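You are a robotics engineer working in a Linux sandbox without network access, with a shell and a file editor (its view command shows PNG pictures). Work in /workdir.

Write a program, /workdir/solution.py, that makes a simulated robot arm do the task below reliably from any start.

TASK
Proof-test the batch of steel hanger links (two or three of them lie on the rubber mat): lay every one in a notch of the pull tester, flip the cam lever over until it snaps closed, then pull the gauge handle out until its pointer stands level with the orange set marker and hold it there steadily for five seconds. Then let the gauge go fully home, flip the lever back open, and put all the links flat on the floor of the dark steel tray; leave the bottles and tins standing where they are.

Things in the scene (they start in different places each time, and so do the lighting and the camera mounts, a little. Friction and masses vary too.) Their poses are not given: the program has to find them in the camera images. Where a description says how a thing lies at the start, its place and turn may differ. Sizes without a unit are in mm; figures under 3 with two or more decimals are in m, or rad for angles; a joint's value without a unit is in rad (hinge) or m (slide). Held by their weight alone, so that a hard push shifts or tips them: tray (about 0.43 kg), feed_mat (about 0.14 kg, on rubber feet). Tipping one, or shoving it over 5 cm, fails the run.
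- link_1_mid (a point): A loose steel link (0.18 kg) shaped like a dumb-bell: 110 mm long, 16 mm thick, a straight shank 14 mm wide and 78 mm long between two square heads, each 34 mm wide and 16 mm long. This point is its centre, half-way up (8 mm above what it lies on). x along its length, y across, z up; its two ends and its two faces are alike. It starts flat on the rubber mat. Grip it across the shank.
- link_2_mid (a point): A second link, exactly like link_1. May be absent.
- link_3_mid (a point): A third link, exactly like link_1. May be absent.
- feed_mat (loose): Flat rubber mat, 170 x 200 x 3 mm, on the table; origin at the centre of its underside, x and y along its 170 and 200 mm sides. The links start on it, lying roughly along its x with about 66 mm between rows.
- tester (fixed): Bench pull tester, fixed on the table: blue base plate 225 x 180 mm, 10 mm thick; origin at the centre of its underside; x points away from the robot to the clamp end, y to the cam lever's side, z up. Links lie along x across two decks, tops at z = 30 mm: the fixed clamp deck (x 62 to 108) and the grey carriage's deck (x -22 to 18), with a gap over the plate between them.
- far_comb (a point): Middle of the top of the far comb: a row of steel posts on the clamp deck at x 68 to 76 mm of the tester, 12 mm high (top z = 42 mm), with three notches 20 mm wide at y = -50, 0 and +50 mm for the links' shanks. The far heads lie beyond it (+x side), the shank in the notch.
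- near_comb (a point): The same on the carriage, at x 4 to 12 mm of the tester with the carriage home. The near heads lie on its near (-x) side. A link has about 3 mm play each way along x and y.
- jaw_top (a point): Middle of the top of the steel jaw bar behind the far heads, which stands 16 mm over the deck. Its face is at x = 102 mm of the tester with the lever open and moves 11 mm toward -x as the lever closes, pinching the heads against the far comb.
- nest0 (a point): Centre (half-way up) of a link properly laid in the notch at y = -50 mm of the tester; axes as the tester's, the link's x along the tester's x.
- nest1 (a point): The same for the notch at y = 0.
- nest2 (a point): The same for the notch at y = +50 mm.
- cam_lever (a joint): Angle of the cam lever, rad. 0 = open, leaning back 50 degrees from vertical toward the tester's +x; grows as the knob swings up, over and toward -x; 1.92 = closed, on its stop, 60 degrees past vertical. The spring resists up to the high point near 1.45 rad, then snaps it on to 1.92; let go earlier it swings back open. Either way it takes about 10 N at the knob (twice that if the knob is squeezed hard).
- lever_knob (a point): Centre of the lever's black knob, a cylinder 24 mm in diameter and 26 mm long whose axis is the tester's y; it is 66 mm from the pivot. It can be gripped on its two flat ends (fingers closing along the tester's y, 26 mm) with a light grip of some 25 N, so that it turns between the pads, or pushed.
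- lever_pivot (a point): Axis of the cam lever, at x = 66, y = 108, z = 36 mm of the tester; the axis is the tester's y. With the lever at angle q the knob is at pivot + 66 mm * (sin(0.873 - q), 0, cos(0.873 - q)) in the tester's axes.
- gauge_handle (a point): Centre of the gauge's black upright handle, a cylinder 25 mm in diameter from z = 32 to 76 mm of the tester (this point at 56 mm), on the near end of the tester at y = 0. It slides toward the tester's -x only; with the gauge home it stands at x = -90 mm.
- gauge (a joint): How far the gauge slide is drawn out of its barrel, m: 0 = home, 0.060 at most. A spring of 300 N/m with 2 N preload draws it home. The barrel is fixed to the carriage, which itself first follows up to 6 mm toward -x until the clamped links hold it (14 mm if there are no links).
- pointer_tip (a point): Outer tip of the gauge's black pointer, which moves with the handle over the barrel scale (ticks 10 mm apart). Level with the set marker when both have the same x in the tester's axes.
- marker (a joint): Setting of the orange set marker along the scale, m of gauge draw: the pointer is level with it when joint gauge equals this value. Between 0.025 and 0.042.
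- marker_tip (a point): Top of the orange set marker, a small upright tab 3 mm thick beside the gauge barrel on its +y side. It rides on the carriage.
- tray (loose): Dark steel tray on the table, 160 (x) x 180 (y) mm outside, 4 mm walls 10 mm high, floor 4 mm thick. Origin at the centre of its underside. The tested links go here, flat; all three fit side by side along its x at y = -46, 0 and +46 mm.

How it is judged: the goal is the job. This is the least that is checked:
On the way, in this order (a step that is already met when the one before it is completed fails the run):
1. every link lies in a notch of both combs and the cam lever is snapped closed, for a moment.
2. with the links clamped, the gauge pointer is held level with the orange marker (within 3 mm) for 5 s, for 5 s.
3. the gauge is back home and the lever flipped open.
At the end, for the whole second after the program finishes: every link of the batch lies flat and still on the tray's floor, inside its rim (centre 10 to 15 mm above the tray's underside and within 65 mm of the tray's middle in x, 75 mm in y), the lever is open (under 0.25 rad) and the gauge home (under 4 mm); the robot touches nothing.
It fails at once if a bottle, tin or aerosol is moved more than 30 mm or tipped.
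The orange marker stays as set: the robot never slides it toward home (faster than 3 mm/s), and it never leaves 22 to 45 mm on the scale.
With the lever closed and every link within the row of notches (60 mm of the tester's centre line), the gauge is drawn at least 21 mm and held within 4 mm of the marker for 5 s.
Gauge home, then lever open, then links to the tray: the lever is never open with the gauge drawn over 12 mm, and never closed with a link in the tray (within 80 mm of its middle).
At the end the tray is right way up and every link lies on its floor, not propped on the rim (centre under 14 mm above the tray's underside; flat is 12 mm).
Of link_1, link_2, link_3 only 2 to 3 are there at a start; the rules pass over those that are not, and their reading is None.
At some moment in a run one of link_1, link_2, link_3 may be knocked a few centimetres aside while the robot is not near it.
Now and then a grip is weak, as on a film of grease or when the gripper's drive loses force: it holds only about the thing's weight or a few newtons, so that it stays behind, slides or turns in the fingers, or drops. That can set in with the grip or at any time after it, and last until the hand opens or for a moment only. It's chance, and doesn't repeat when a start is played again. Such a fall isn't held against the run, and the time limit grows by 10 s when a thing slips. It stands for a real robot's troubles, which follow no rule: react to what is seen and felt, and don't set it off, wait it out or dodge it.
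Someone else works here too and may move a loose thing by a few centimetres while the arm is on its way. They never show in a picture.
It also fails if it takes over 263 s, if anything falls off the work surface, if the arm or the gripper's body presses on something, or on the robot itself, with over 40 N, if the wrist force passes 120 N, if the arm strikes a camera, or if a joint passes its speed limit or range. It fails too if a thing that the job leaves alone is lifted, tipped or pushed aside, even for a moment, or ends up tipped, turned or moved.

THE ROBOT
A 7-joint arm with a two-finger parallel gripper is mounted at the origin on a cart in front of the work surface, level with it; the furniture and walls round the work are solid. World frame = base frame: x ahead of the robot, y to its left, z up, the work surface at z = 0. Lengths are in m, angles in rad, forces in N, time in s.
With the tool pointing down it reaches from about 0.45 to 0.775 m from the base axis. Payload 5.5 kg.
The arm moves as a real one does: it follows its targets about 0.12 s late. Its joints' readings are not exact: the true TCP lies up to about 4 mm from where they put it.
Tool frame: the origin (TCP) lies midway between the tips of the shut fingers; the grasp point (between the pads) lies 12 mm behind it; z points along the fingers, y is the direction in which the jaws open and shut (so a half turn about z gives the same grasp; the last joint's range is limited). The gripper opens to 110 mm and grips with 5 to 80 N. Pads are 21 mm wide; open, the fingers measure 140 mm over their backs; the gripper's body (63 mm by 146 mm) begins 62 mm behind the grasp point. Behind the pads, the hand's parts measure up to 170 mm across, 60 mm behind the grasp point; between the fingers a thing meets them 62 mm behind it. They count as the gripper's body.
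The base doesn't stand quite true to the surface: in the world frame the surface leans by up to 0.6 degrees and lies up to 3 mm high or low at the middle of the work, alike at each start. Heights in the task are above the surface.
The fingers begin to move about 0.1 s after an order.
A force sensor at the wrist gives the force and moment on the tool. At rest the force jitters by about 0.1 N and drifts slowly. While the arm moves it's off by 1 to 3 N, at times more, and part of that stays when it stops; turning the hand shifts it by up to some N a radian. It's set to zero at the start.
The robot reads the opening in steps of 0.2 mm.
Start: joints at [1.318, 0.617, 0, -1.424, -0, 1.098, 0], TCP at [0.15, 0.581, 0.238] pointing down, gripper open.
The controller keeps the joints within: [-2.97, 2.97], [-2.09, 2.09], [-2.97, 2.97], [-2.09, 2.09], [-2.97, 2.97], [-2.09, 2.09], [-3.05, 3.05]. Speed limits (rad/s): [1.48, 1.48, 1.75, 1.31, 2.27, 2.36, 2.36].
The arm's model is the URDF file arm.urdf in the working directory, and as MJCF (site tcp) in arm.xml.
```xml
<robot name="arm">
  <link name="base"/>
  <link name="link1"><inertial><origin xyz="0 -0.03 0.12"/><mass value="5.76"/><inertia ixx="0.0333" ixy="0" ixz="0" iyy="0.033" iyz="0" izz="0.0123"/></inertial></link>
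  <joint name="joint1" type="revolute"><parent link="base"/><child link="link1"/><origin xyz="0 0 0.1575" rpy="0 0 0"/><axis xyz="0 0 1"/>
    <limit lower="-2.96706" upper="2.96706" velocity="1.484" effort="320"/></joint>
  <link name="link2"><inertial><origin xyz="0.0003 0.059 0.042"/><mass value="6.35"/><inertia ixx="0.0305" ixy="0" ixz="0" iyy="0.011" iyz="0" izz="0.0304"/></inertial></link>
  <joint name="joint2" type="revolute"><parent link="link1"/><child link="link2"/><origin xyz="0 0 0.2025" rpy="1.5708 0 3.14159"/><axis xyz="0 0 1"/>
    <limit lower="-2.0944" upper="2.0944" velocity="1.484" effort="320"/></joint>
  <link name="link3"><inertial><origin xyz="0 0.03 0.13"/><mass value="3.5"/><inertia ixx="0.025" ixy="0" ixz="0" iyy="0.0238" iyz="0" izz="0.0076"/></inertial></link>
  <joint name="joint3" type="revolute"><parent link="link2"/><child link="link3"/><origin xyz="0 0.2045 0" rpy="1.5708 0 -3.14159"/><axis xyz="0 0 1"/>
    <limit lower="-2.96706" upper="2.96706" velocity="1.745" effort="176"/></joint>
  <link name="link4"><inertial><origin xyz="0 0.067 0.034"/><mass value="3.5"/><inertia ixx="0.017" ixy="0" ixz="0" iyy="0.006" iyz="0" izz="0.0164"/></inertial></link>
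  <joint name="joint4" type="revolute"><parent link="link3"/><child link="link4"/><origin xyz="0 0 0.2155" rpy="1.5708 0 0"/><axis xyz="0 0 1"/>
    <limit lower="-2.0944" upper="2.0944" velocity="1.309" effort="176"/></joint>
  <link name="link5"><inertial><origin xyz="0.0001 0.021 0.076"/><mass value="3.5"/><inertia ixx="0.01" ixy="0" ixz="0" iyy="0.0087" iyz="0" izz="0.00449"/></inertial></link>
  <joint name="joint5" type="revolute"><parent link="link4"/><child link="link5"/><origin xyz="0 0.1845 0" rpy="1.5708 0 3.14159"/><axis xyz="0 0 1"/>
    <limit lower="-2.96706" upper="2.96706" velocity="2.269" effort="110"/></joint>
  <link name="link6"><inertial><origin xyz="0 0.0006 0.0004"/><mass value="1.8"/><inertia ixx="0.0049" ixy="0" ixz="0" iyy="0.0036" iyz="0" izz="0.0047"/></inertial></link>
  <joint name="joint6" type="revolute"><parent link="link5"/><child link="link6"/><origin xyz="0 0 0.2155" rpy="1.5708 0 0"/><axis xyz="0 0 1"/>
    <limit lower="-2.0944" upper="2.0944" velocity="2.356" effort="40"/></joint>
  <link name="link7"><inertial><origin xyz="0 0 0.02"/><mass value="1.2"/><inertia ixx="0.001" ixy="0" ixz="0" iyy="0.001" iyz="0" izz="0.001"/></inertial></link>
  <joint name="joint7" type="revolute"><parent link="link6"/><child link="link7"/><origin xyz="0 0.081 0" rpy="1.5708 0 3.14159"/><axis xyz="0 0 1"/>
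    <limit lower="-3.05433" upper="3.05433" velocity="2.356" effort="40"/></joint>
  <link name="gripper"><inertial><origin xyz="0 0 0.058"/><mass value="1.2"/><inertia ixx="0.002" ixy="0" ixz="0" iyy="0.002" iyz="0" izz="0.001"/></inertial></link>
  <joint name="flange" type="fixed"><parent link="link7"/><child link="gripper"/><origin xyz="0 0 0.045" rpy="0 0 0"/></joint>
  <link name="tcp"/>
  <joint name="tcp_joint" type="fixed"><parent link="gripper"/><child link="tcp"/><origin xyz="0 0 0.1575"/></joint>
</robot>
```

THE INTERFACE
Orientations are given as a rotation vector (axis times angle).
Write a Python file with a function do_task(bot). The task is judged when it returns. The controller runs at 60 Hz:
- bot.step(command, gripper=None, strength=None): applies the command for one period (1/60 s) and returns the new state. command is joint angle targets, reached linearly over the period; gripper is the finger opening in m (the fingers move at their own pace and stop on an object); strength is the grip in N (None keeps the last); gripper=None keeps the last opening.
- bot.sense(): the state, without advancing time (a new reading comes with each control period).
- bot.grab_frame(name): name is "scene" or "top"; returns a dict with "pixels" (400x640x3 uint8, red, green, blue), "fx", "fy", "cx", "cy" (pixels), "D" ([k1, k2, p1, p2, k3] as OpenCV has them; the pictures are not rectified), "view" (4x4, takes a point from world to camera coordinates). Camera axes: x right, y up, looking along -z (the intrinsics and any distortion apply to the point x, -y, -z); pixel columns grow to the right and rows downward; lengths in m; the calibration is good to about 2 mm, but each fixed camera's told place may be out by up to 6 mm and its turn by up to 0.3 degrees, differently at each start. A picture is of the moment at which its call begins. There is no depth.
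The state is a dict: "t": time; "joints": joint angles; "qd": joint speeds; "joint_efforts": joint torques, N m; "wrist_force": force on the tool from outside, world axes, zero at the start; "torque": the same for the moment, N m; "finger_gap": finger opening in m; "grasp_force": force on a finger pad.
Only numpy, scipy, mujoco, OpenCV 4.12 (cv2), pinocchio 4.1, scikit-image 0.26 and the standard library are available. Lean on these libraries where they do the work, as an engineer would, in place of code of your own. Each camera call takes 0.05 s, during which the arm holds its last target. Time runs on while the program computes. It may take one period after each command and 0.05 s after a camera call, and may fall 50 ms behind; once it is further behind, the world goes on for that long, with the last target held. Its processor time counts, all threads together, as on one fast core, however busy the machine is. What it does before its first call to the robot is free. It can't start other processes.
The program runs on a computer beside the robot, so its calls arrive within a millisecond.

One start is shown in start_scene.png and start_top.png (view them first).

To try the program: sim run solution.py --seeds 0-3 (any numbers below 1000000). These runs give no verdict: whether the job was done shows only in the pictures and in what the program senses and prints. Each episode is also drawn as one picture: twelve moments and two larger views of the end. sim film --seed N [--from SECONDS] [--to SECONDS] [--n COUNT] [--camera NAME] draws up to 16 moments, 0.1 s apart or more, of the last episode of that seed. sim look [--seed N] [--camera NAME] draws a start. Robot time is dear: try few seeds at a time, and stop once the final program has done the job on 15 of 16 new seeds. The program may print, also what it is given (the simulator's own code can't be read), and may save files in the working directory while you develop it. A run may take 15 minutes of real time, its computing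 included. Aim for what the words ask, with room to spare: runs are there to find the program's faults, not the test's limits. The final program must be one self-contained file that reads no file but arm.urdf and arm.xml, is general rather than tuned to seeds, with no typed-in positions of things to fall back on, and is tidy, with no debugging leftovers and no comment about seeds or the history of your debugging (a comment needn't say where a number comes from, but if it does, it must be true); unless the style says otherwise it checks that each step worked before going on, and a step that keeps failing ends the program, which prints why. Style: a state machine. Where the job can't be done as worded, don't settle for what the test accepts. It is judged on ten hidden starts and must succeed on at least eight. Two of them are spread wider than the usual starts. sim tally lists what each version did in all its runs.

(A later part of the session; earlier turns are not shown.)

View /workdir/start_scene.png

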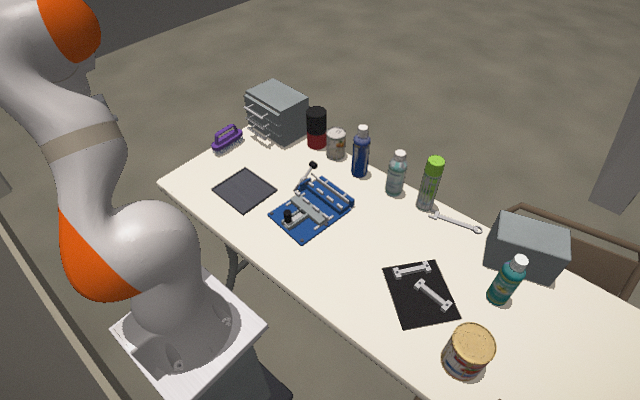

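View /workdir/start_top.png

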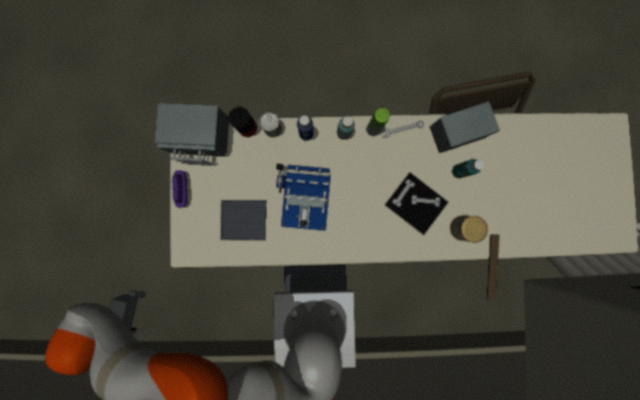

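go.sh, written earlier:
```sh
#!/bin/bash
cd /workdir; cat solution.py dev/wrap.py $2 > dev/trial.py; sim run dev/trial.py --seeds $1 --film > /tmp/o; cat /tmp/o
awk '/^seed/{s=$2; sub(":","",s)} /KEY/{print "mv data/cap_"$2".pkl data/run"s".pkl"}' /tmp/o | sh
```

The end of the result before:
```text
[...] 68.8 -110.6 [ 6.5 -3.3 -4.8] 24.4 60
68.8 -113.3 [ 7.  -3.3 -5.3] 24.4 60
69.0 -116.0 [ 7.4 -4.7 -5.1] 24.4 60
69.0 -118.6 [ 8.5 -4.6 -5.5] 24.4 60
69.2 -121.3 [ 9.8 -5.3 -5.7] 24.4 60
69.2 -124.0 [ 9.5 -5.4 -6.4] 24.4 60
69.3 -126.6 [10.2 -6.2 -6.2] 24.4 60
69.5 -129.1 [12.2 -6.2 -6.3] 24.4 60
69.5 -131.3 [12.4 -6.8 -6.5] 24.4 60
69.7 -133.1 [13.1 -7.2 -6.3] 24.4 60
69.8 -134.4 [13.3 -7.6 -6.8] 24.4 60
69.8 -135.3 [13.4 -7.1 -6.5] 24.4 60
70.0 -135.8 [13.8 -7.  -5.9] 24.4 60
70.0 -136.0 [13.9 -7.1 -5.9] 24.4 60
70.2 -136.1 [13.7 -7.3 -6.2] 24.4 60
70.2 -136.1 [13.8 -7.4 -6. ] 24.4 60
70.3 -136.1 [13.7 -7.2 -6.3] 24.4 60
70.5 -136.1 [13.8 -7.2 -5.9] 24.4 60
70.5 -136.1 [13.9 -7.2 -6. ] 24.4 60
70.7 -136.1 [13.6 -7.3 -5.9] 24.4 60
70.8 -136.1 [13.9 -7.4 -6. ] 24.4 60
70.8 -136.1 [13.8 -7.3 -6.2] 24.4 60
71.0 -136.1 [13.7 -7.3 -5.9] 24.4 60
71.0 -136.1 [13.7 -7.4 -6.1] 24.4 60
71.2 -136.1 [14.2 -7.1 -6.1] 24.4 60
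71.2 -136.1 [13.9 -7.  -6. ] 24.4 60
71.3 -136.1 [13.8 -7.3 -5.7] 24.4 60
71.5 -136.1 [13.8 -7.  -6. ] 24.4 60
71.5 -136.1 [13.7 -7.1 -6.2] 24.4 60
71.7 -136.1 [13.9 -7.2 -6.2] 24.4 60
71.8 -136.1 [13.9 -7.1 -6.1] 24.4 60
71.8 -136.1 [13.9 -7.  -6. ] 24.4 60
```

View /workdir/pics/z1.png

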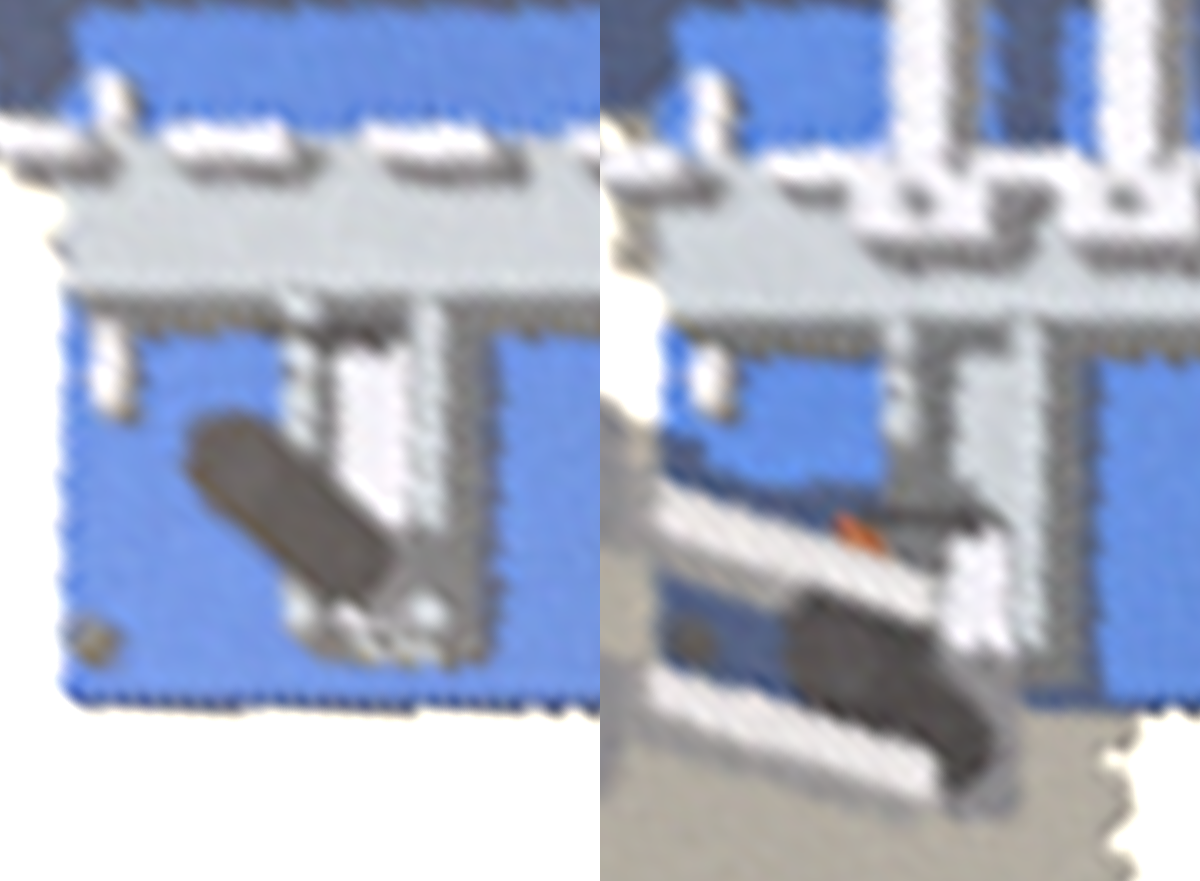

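```bash
cd /workdir; dev/go.sh 5,6,9,11,106,129
```

```text
seed 5: ran (153.93 s, 10.38 s of it while the program computed)
  peaks (forces smoothed over 0.04 s; joint_speed as a share of its limit): {'wrist_N': 29.98, 'joint_speed': 0.7}; upsets: ['link_3 knocked at 54.2 s']
  printed:
    3 links, marker at 30.9 mm
        0.0 survey F0 
        2.4 calibrate F39 shift [array([-2.2,  0.7]), array([-6. , -0.3])] z 0.4 [0.585, -0.048, -0.064]
       16.1 look F8  M[-9.2 69.9  3. ] M[ 18.3 -61.5  -1.9] M[-0.8  2.2  1.1] sc[0.92, 0.9, 0.9]
       19.6 pick F36 5.8 [18.  0. 50.]
       25.1 insert F30 [39.9  0.  31.3]
       32.3 look F9  M[ 18.4 -60.9  -2.2] M[-1.   2.6  1.1] T[38.4 -0.5  1. ] sc[0.9, 0.89, 0.87]
       35.8 pick F46 5.5 [13.  0. 40.]
       41.4 insert F31 [ 39.9 -50.   31. ]
       48.1 look F9  M[-0.8  2.6  1.2] T[ 39.3 -50.5   0.3] T[38.3 -0.4  1.1] sc[0.9, 0.86, 0.86]
       51.5 pick F42 5.7 [18.  0. 50.]
       57.0 insert F31 [39.9 50.  31.5]
       63.6 look F10  T[42.1 -3.1  0.5] T[ 39.2 -50.7   0.4] T[39.1 49.5 -1. ] sc[0.87, 0.86, 0.86]
       66.8 close_lever F21 
       75.0 look F7  T[40.  -3.3  1. ] T[ 39.8 -50.4   0.1] T[40.6 49.   0.3] sc[0.82, 0.81, 0.8]
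    Held 30.9 mm (11.3 N) for 6 s
       78.2 pull F12 [-89.2  -8.2  53.2]
       94.8 open_lever F14 
      102.0 look F7  T[37.9 -3.3  1. ] T[ 37.9 -50.4   0.1] T[38.6 49.1  0. ] sc[0.83, 0.81, 0.81]
      105.2 pick F9 None [ 9.  0. 32.]
      111.1 store F29 3.8 None
      117.1 look F8  Y[-4.3 -0.9  0.1] T[37.9 -3.3  1. ] T[ 37.8 -50.5   0.1] sc[0.9, 0.83, 0.82]
      121.1 pick F40 None [ 9.  0. 32.]
      127.1 store F27 3.8 None
      133.0 look F8  Y[-4.4 -0.6 -0.3] Y[ -3.9 -44.5  -2.1] T[ 37.3 -50.7   0.4] sc[0.88, 0.89, 0.84]
      137.1 pick F8 None [14.5  0.  50. ]
      143.3 store F29 4.6 None
      148.5 look F7  Y[-2.7 43.3 -0.7] Y[-4.3 -0.4 -0.3] Y[ -3.9 -44.5  -1.8] sc[0.88, 0.88, 0.9]
    All 3 links are tested and lie in the tray.
    KEY 121681
seed 6: ran (153.48 s, 9.03 s of it while the program computed)
  peaks (forces smoothed over 0.04 s; joint_speed as a share of its limit): {'wrist_N': 35.95, 'joint_speed': 0.69}; upsets: ['link_1 knocked at 19.1 s']
  printed:
    3 links, marker at 28.1 mm
        0.0 survey F0 
        1.5 calibrate F55 shift [array([-4.,  4.]), array([-9.1, -3.3])] z 0.2 [0.518, -0.117, -0.035]
       15.3 look F8  M[-14.6  62.4   5.5] M[-11.9   4.4   2.2] M[ 18.7 -62.1  -9.6] sc[0.92, 0.92, 0.91]
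       19.1 pick F38 5.2 [13.  0. 40.]
       24.6 insert F42 [40.  -0.  31.3]
       30.8 look F8  T[41.3  0.   0.6] M[-12.6  14.2   3.8] M[ 28.5 -11.5  13.7] sc[0.85, 0.83, 0.81]
       34.2 pick F44 5.0 [-4.7 12.  24. ]
       39.9 insert F39 [ 51.9 -50.   31. ]
       46.1 look F10  T[41.4 -0.1  0.8] T[ 41.3 -50.3   0.9] M[ 28.7 -11.3  14. ] sc[0.85, 0.84, 0.8]
       49.8 pick F37 4.9 [18.  0. 50.]
       55.6 insert F38 [39.9 50.  31.8]
       61.1 look F8  T[41.2 -0.1  0.7] T[ 41.4 -50.3   1. ] T[41.9 50.2 -0.4] sc[0.85, 0.83, 0.83]
       64.3 close_lever F31 
       72.7 look F8  T[ 40.8 -50.1   1.1] T[40.8 -0.3  1.1] T[41.5 50.   0.1] sc[0.82, 0.78, 0.75]
    Held 28.1 mm (10.1 N) for 6 s
       75.9 pull F10 [-90.3  -8.   53.2]
       92.6 open_lever F31 
       99.9 look F9  T[ 37.7 -50.3   1.2] T[38.8 -0.2  0.6] T[39.6 50.1 -0.5] sc[0.82, 0.8, 0.77]
      103.3 pick F8 None [ 8.7  0.  32. ]
      109.3 store F31 3.6 None
      115.4 look F10  Y[-3.5 -1.   0.8] T[ 37.8 -50.3   1.1] T[38.6 -0.1  0.6] sc[0.88, 0.82, 0.81]
      119.7 pick F9 None [ 9.3  0.  40. ]
      126.0 store F27 3.8 None
      131.8 look F9  Y[ -1.7 -45.2  -1.4] Y[-3.6 -1.1  0.9] T[37.6 -0.3  0.8] sc[0.87, 0.88, 0.82]
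      136.0 pick F8 None [14.5  0.  50. ]
      142.3 store F34 4.1 None
      147.9 look F8  Y[ -1.6 -45.2  -1.1] Y[-3.4 -1.4  0.8] Y[-1.7 42.8 -1.6] sc[0.87, 0.88, 0.88]
    All 3 links are tested and lie in the tray.
    KEY 424643
seed 9: ran (180.52 s, 11.64 s of it while the program computed)
  peaks (forces smoothed over 0.04 s; joint_speed as a share of its limit): {'wrist_N': 33.26, 'joint_speed': 0.7}; upsets: ['link_3 knocked at 37.9 s', 'tray was moved 22 mm at 117.7 s']
  printed:
    3 links, marker at 36.5 mm
        0.0 survey F0 
        1.4 calibrate F37 shift [array([-10.8,  -2. ]), array([-6.1, -7.8])] z 0.6 [0.595, 0.002, 0.078]
       14.5 look F6  M[ 9.3 -2.4 -5.2] M[ 13.8 -60.7  -4.9] M[12.4 71.9  8.1] sc[0.92, 0.91, 0.89]
       17.8 pick F29 4.7 [18.  0. 50.]
       23.4 insert F31 [39.9  0.  31.3]
       29.4 look F8  M[ 13.8 -60.4  -4.9] M[ 9.2 -2.1 -5.2] T[41.  -0.5 -0.9] sc[0.92, 0.91, 0.86]
       32.7 pick F35 4.2 [13.  0. 40.]
       38.5 insert F31 [ 39.9 -50.   31. ]
       44.0 look F8  M[ 9.3 -2.2 -5. ] T[ 41.  -50.6   0.8] T[38.3  2.5  0.9] sc[0.91, 0.86, 0.84]
       47.6 pick F36 4.5 [18.  0. 50.]
       53.3 insert F31 [39.9 50.  34.2]
       58.5 look F6  T[ 40.6 -50.5   0.9] T[40.5 49.8  0.6] T[38.   2.3  0.9] sc[0.85, 0.84, 0.83]
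       61.7 pick F33 46.2 None
       68.3 look F9  T[ 40.7 -50.7   0.9] T[38.2  2.3  0.9] T[41.  49.8  0.3] sc[0.85, 0.84, 0.83]
       71.5 close_lever F22 
       79.5 look F8  T[ 40.7 -50.1   0.8] T[39.7 49.1  0.8] T[40.1  2.6  1.3] sc[0.84, 0.82, 0.82]
    Held 36.5 mm (12.8 N) for 6 s
       82.6 pull F15 [-89.4  -8.2  53.2]
       99.6 open_lever F22 
      106.8 look F7  T[38.8 48.9  1.8] T[39.5  2.3  1.2] T[ 39.3 -50.4   0.9] sc[0.82, 0.8, 0.8]
      110.0 pick F7 None [11.9  0.  40. ]
      116.0 store F45 3.8 None
      122.7 look F8  Y[11.8 11.9  0.5] T[38.8 48.9  1.8] T[39.6  2.2  1.1] sc[0.89, 0.82, 0.79]
      127.4 pick F46 2.3 [18.  0. 50.]
      135.1 store F48 3.6 None
      139.6 look F8  Y[-0.3 -2.1 -0.6] T[38.9 48.8  1.8] T[39.6  2.2  1.3] sc[0.89, 0.82, 0.79]
      144.5 pick F8 None [ 9.  0. 32.]
      150.3 store F41 3.0 None
      157.8 look F6  Y[-0.3 -1.9 -0.8] Y[ -5.2 -46.4  -1.9] T[38.5  2.2  1.6] sc[0.88, 0.89, 0.83]
      162.2 pick F7 None [14.9  0.  50. ]
      168.1 store F12 8.9 None
      174.6 look F8  Y[ -5.1 -46.5  -1.7] Y[-0.1 -2.4 -0.5] Y[-3.8 41.7 -0.7] sc[0.88, 0.88, 0.88]
    All 3 links are tested and lie in the tray.
    KEY 86116
seed 11: stopped at 82.01 s: the arm or the gripper's body pressed on something with over 40 N (gripper body/arm wrist3 on parts_cabinet_c1) (82.01 s, 5.63 s of it while the program computed)
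  peaks (forces smoothed over 0.04 s; joint_speed as a share of its limit): {'wrist_N': 60.41, 'joint_speed': 0.69}; upsets: ['link_3 knocked at 27.0 s']
  printed:
    3 links, marker at 39.2 mm
        0.0 survey F0 
        2.4 calibrate F60 shift [array([4.8, 2.9]), array([3. , 3.3])] z 0.2 [0.513, -0.11, -0.138]
       16.9 look F6  M[-11.9  67.8  -2.8] M[ -9.3 -69.3   3.3] M[ 0.6  5.  10.2] sc[0.93, 0.92, 0.91]
       20.6 pick F44 4.9 [14.4 12.  50. ]
       26.4 insert F15 [52.   0.  39.5] [55.5 -0.  50. ] [48.5  0.  39.6] [58.9 -0.  50. ] [44.9  0.  41.6] [54.  3. 50.] [50.   3.  49.5] [50.  -3.  39.8] [54. -3. 50.]
    40.3 s, insert: the link does not go into the notch
       40.3 recover F5 
       41.6 set_aside F6 14.7 None
       46.8 look F9  M[  1.4 -65.2  -0.2] M[ 0.5  4.8 10.1] M[ 44.6 148.5 -15.5] sc[0.92, 0.92, 0.79]
       49.6 pick F45 4.9 [18.  0. 50.]
       55.4 insert F45 [39.9 -0.  31.3]
       61.1 look F7  M[ 0.5  4.9 10. ] T[41.8  0.8 -0.7] M[ 44.7 148.5 -15.8] sc[0.91, 0.89, 0.78]
       64.7 pick F43 5.0 [18.  0. 50.]
       70.4 insert F42 [ 39.9 -50.   31. ]
       76.6 look F7  T[ 41.5 -49.2  -0.7] T[41.8  0.8 -0.7] M[ 44.8 148.5 -15.8] sc[0.89, 0.88, 0.78]
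       80.4 pick F130  None
    KEY 232887
seed 106: ran (120.55 s, 6.95 s of it while the program computed)
  peaks (forces smoothed over 0.04 s; joint_speed as a share of its limit): {'wrist_N': 36.02, 'joint_speed': 0.69}; upsets: ['link_1 knocked at 46.0 s']
  printed:
    2 links, marker at 38.0 mm
        0.0 survey F0 
        2.0 calibrate F54 shift [array([-1.7,  4.6]), array([-8. , -2.6])] z 0.5 [0.545, -0.041, -0.01]
       15.7 look F8  M[-13.8 -68.6   4.7] M[16.4 30.  62.9] sc[0.9, 0.87]
       19.1 pick F35 4.7 [18.  0. 50.]
       24.7 insert F39 [40.  -0.  31.3]
       30.6 look F8  M[-13.8 -68.5   4.8] T[40.  -0.2 -0.5] sc[0.89, 0.81]
       33.8 pick F40 4.5 [18.  0. 50.]
       39.7 insert F33 [ 39.9 -50.   31.2]
       45.3 look F6  T[39.3  0.2  0.1] T[ 40.4 -47.   -1.5] sc[0.8, 0.79]
       48.6 close_lever F22 
       56.8 look F8  T[38.9 -0.3 -0.5] T[ 38.5 -47.2  -1.6] sc[0.78, 0.77]
    Held 38.0 mm (12.8 N) for 6 s
       59.8 pull F14 [-88.9  -8.2  53.2]
       77.1 open_lever F16 
       84.3 look F9  T[36.8  0.1  0.2] T[ 37.3 -46.9  -2.1] sc[0.79, 0.77]
       87.3 pick F7 None [ 9.  0. 32.]
       93.3 store F41 4.3 None
       99.2 look F7  Y[-3.5 -1.1 -0.5] T[ 37.3 -47.   -2.1] sc[0.89, 0.76]
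      103.2 pick F18 None [13.4  0.  50. ]
      109.4 store F37 4.3 None
      115.2 look F8  Y[ -4.  -45.1   0.3] Y[-3.3 -1.2 -0.9] sc[0.87, 0.89]
    All 2 links are tested and lie in the tray.
    KEY 556865
seed 129: ran (152.21 s, 9.94 s of it while the program computed)
  peaks (forces smoothed over 0.04 s; joint_speed as a share of its limit): {'wrist_N': 30.08, 'joint_speed': 0.69}; upsets: ['link_3 knocked at 55.2 s']
  printed:
    3 links, marker at 27.1 mm
        0.0 survey F0 
        1.6 calibrate F48 shift [array([-1.3,  2.1]), array([-4.1,  2.6])] z 0.9 [0.517, -0.002, 0.121]
       15.4 look F6  M[ 3.8 70.4  5.9] M[-5.6 -4.3 -2.6] M[  1.2 -61.3   3.4] sc[0.91, 0.89, 0.9]
       18.8 pick F38 1.8 [18.  0. 50.]
       26.1 insert F40 [39.9  0.  31.3]
       31.9 look F7  M[-5.5 -4.2 -2.5] M[  1.3 -61.3   3.8] T[40.9 -0.4  1.1] sc[0.9, 0.9, 0.8]
       35.5 pick F42 1.5 [13.  0. 40.]
       43.0 insert F39 [ 39.9 -50.   31. ]
       49.0 look F6  M[  1.2 -61.3   3.8] T[40.9 -0.4  1.1] T[ 41.  -50.6   0.5] sc[0.89, 0.8, 0.79]
       52.5 pick F39 1.3 [18.  0. 50.]
       60.1 insert F41 [39.9 50.  31.5]
       66.8 look F6  T[43.5  1.   0.5] T[40.8 50.1  0.4] T[ 40.7 -50.7   0.7] sc[0.84, 0.8, 0.79]
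       70.1 close_lever F28 
       78.1 look F6  T[41.5  1.   0.8] T[ 41.  -50.8   1.4] T[41.1 50.5 -0.8] sc[0.78, 0.74, 0.73]
    Held 27.1 mm (9.9 N) for 6 s
       81.2 pull F11 [-90.2  -8.1  53.2]
       97.5 open_lever F27 
      104.8 look F7  T[39.3  0.6  1.7] T[ 38.4 -51.    1.2] T[39.5 50.6 -0.8] sc[0.78, 0.78, 0.76]
      107.6 pick F7 None [10.7  0.  40. ]
      113.6 store F28 7.0 None
      119.8 look F7  Y[-2.4  3.2 -1.3] T[39.3  0.6  1.5] T[39.6 50.5 -0.7] sc[0.9, 0.78, 0.75]
      122.3 pick F7 None [ 9.  0. 32.]
      128.1 store F32 6.5 None
      133.9 look F8  Y[-2.2  3.5 -1.3] Y[ -3.2 -41.   -0.9] T[39.5 50.5 -0.6] sc[0.89, 0.89, 0.74]
      136.4 pick F6 None [ 8.3  0.  32. ]
      142.1 store F25 6.7 None
      148.0 look F8  Y[ -3.3 -41.5  -1.3] Y[-2.3  2.8 -0.8] Y[-3.7 47.5  1.6] sc[0.87, 0.88, 0.89]
    All 3 links are tested and lie in the tray.
    KEY 445607
seed 5 drawn, picture: /workdir/pics/film_36_5.png
seed 6 drawn, picture: /workdir/pics/film_36_6.png
seed 9 drawn, picture: /workdir/pics/film_36_9.png
seed 11 drawn, picture: /workdir/pics/film_36_11.png
seed 106 drawn, picture: /workdir/pics/film_36_106.png
seed 129 drawn, picture: /workdir/pics/film_36_129.png
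6 run
```

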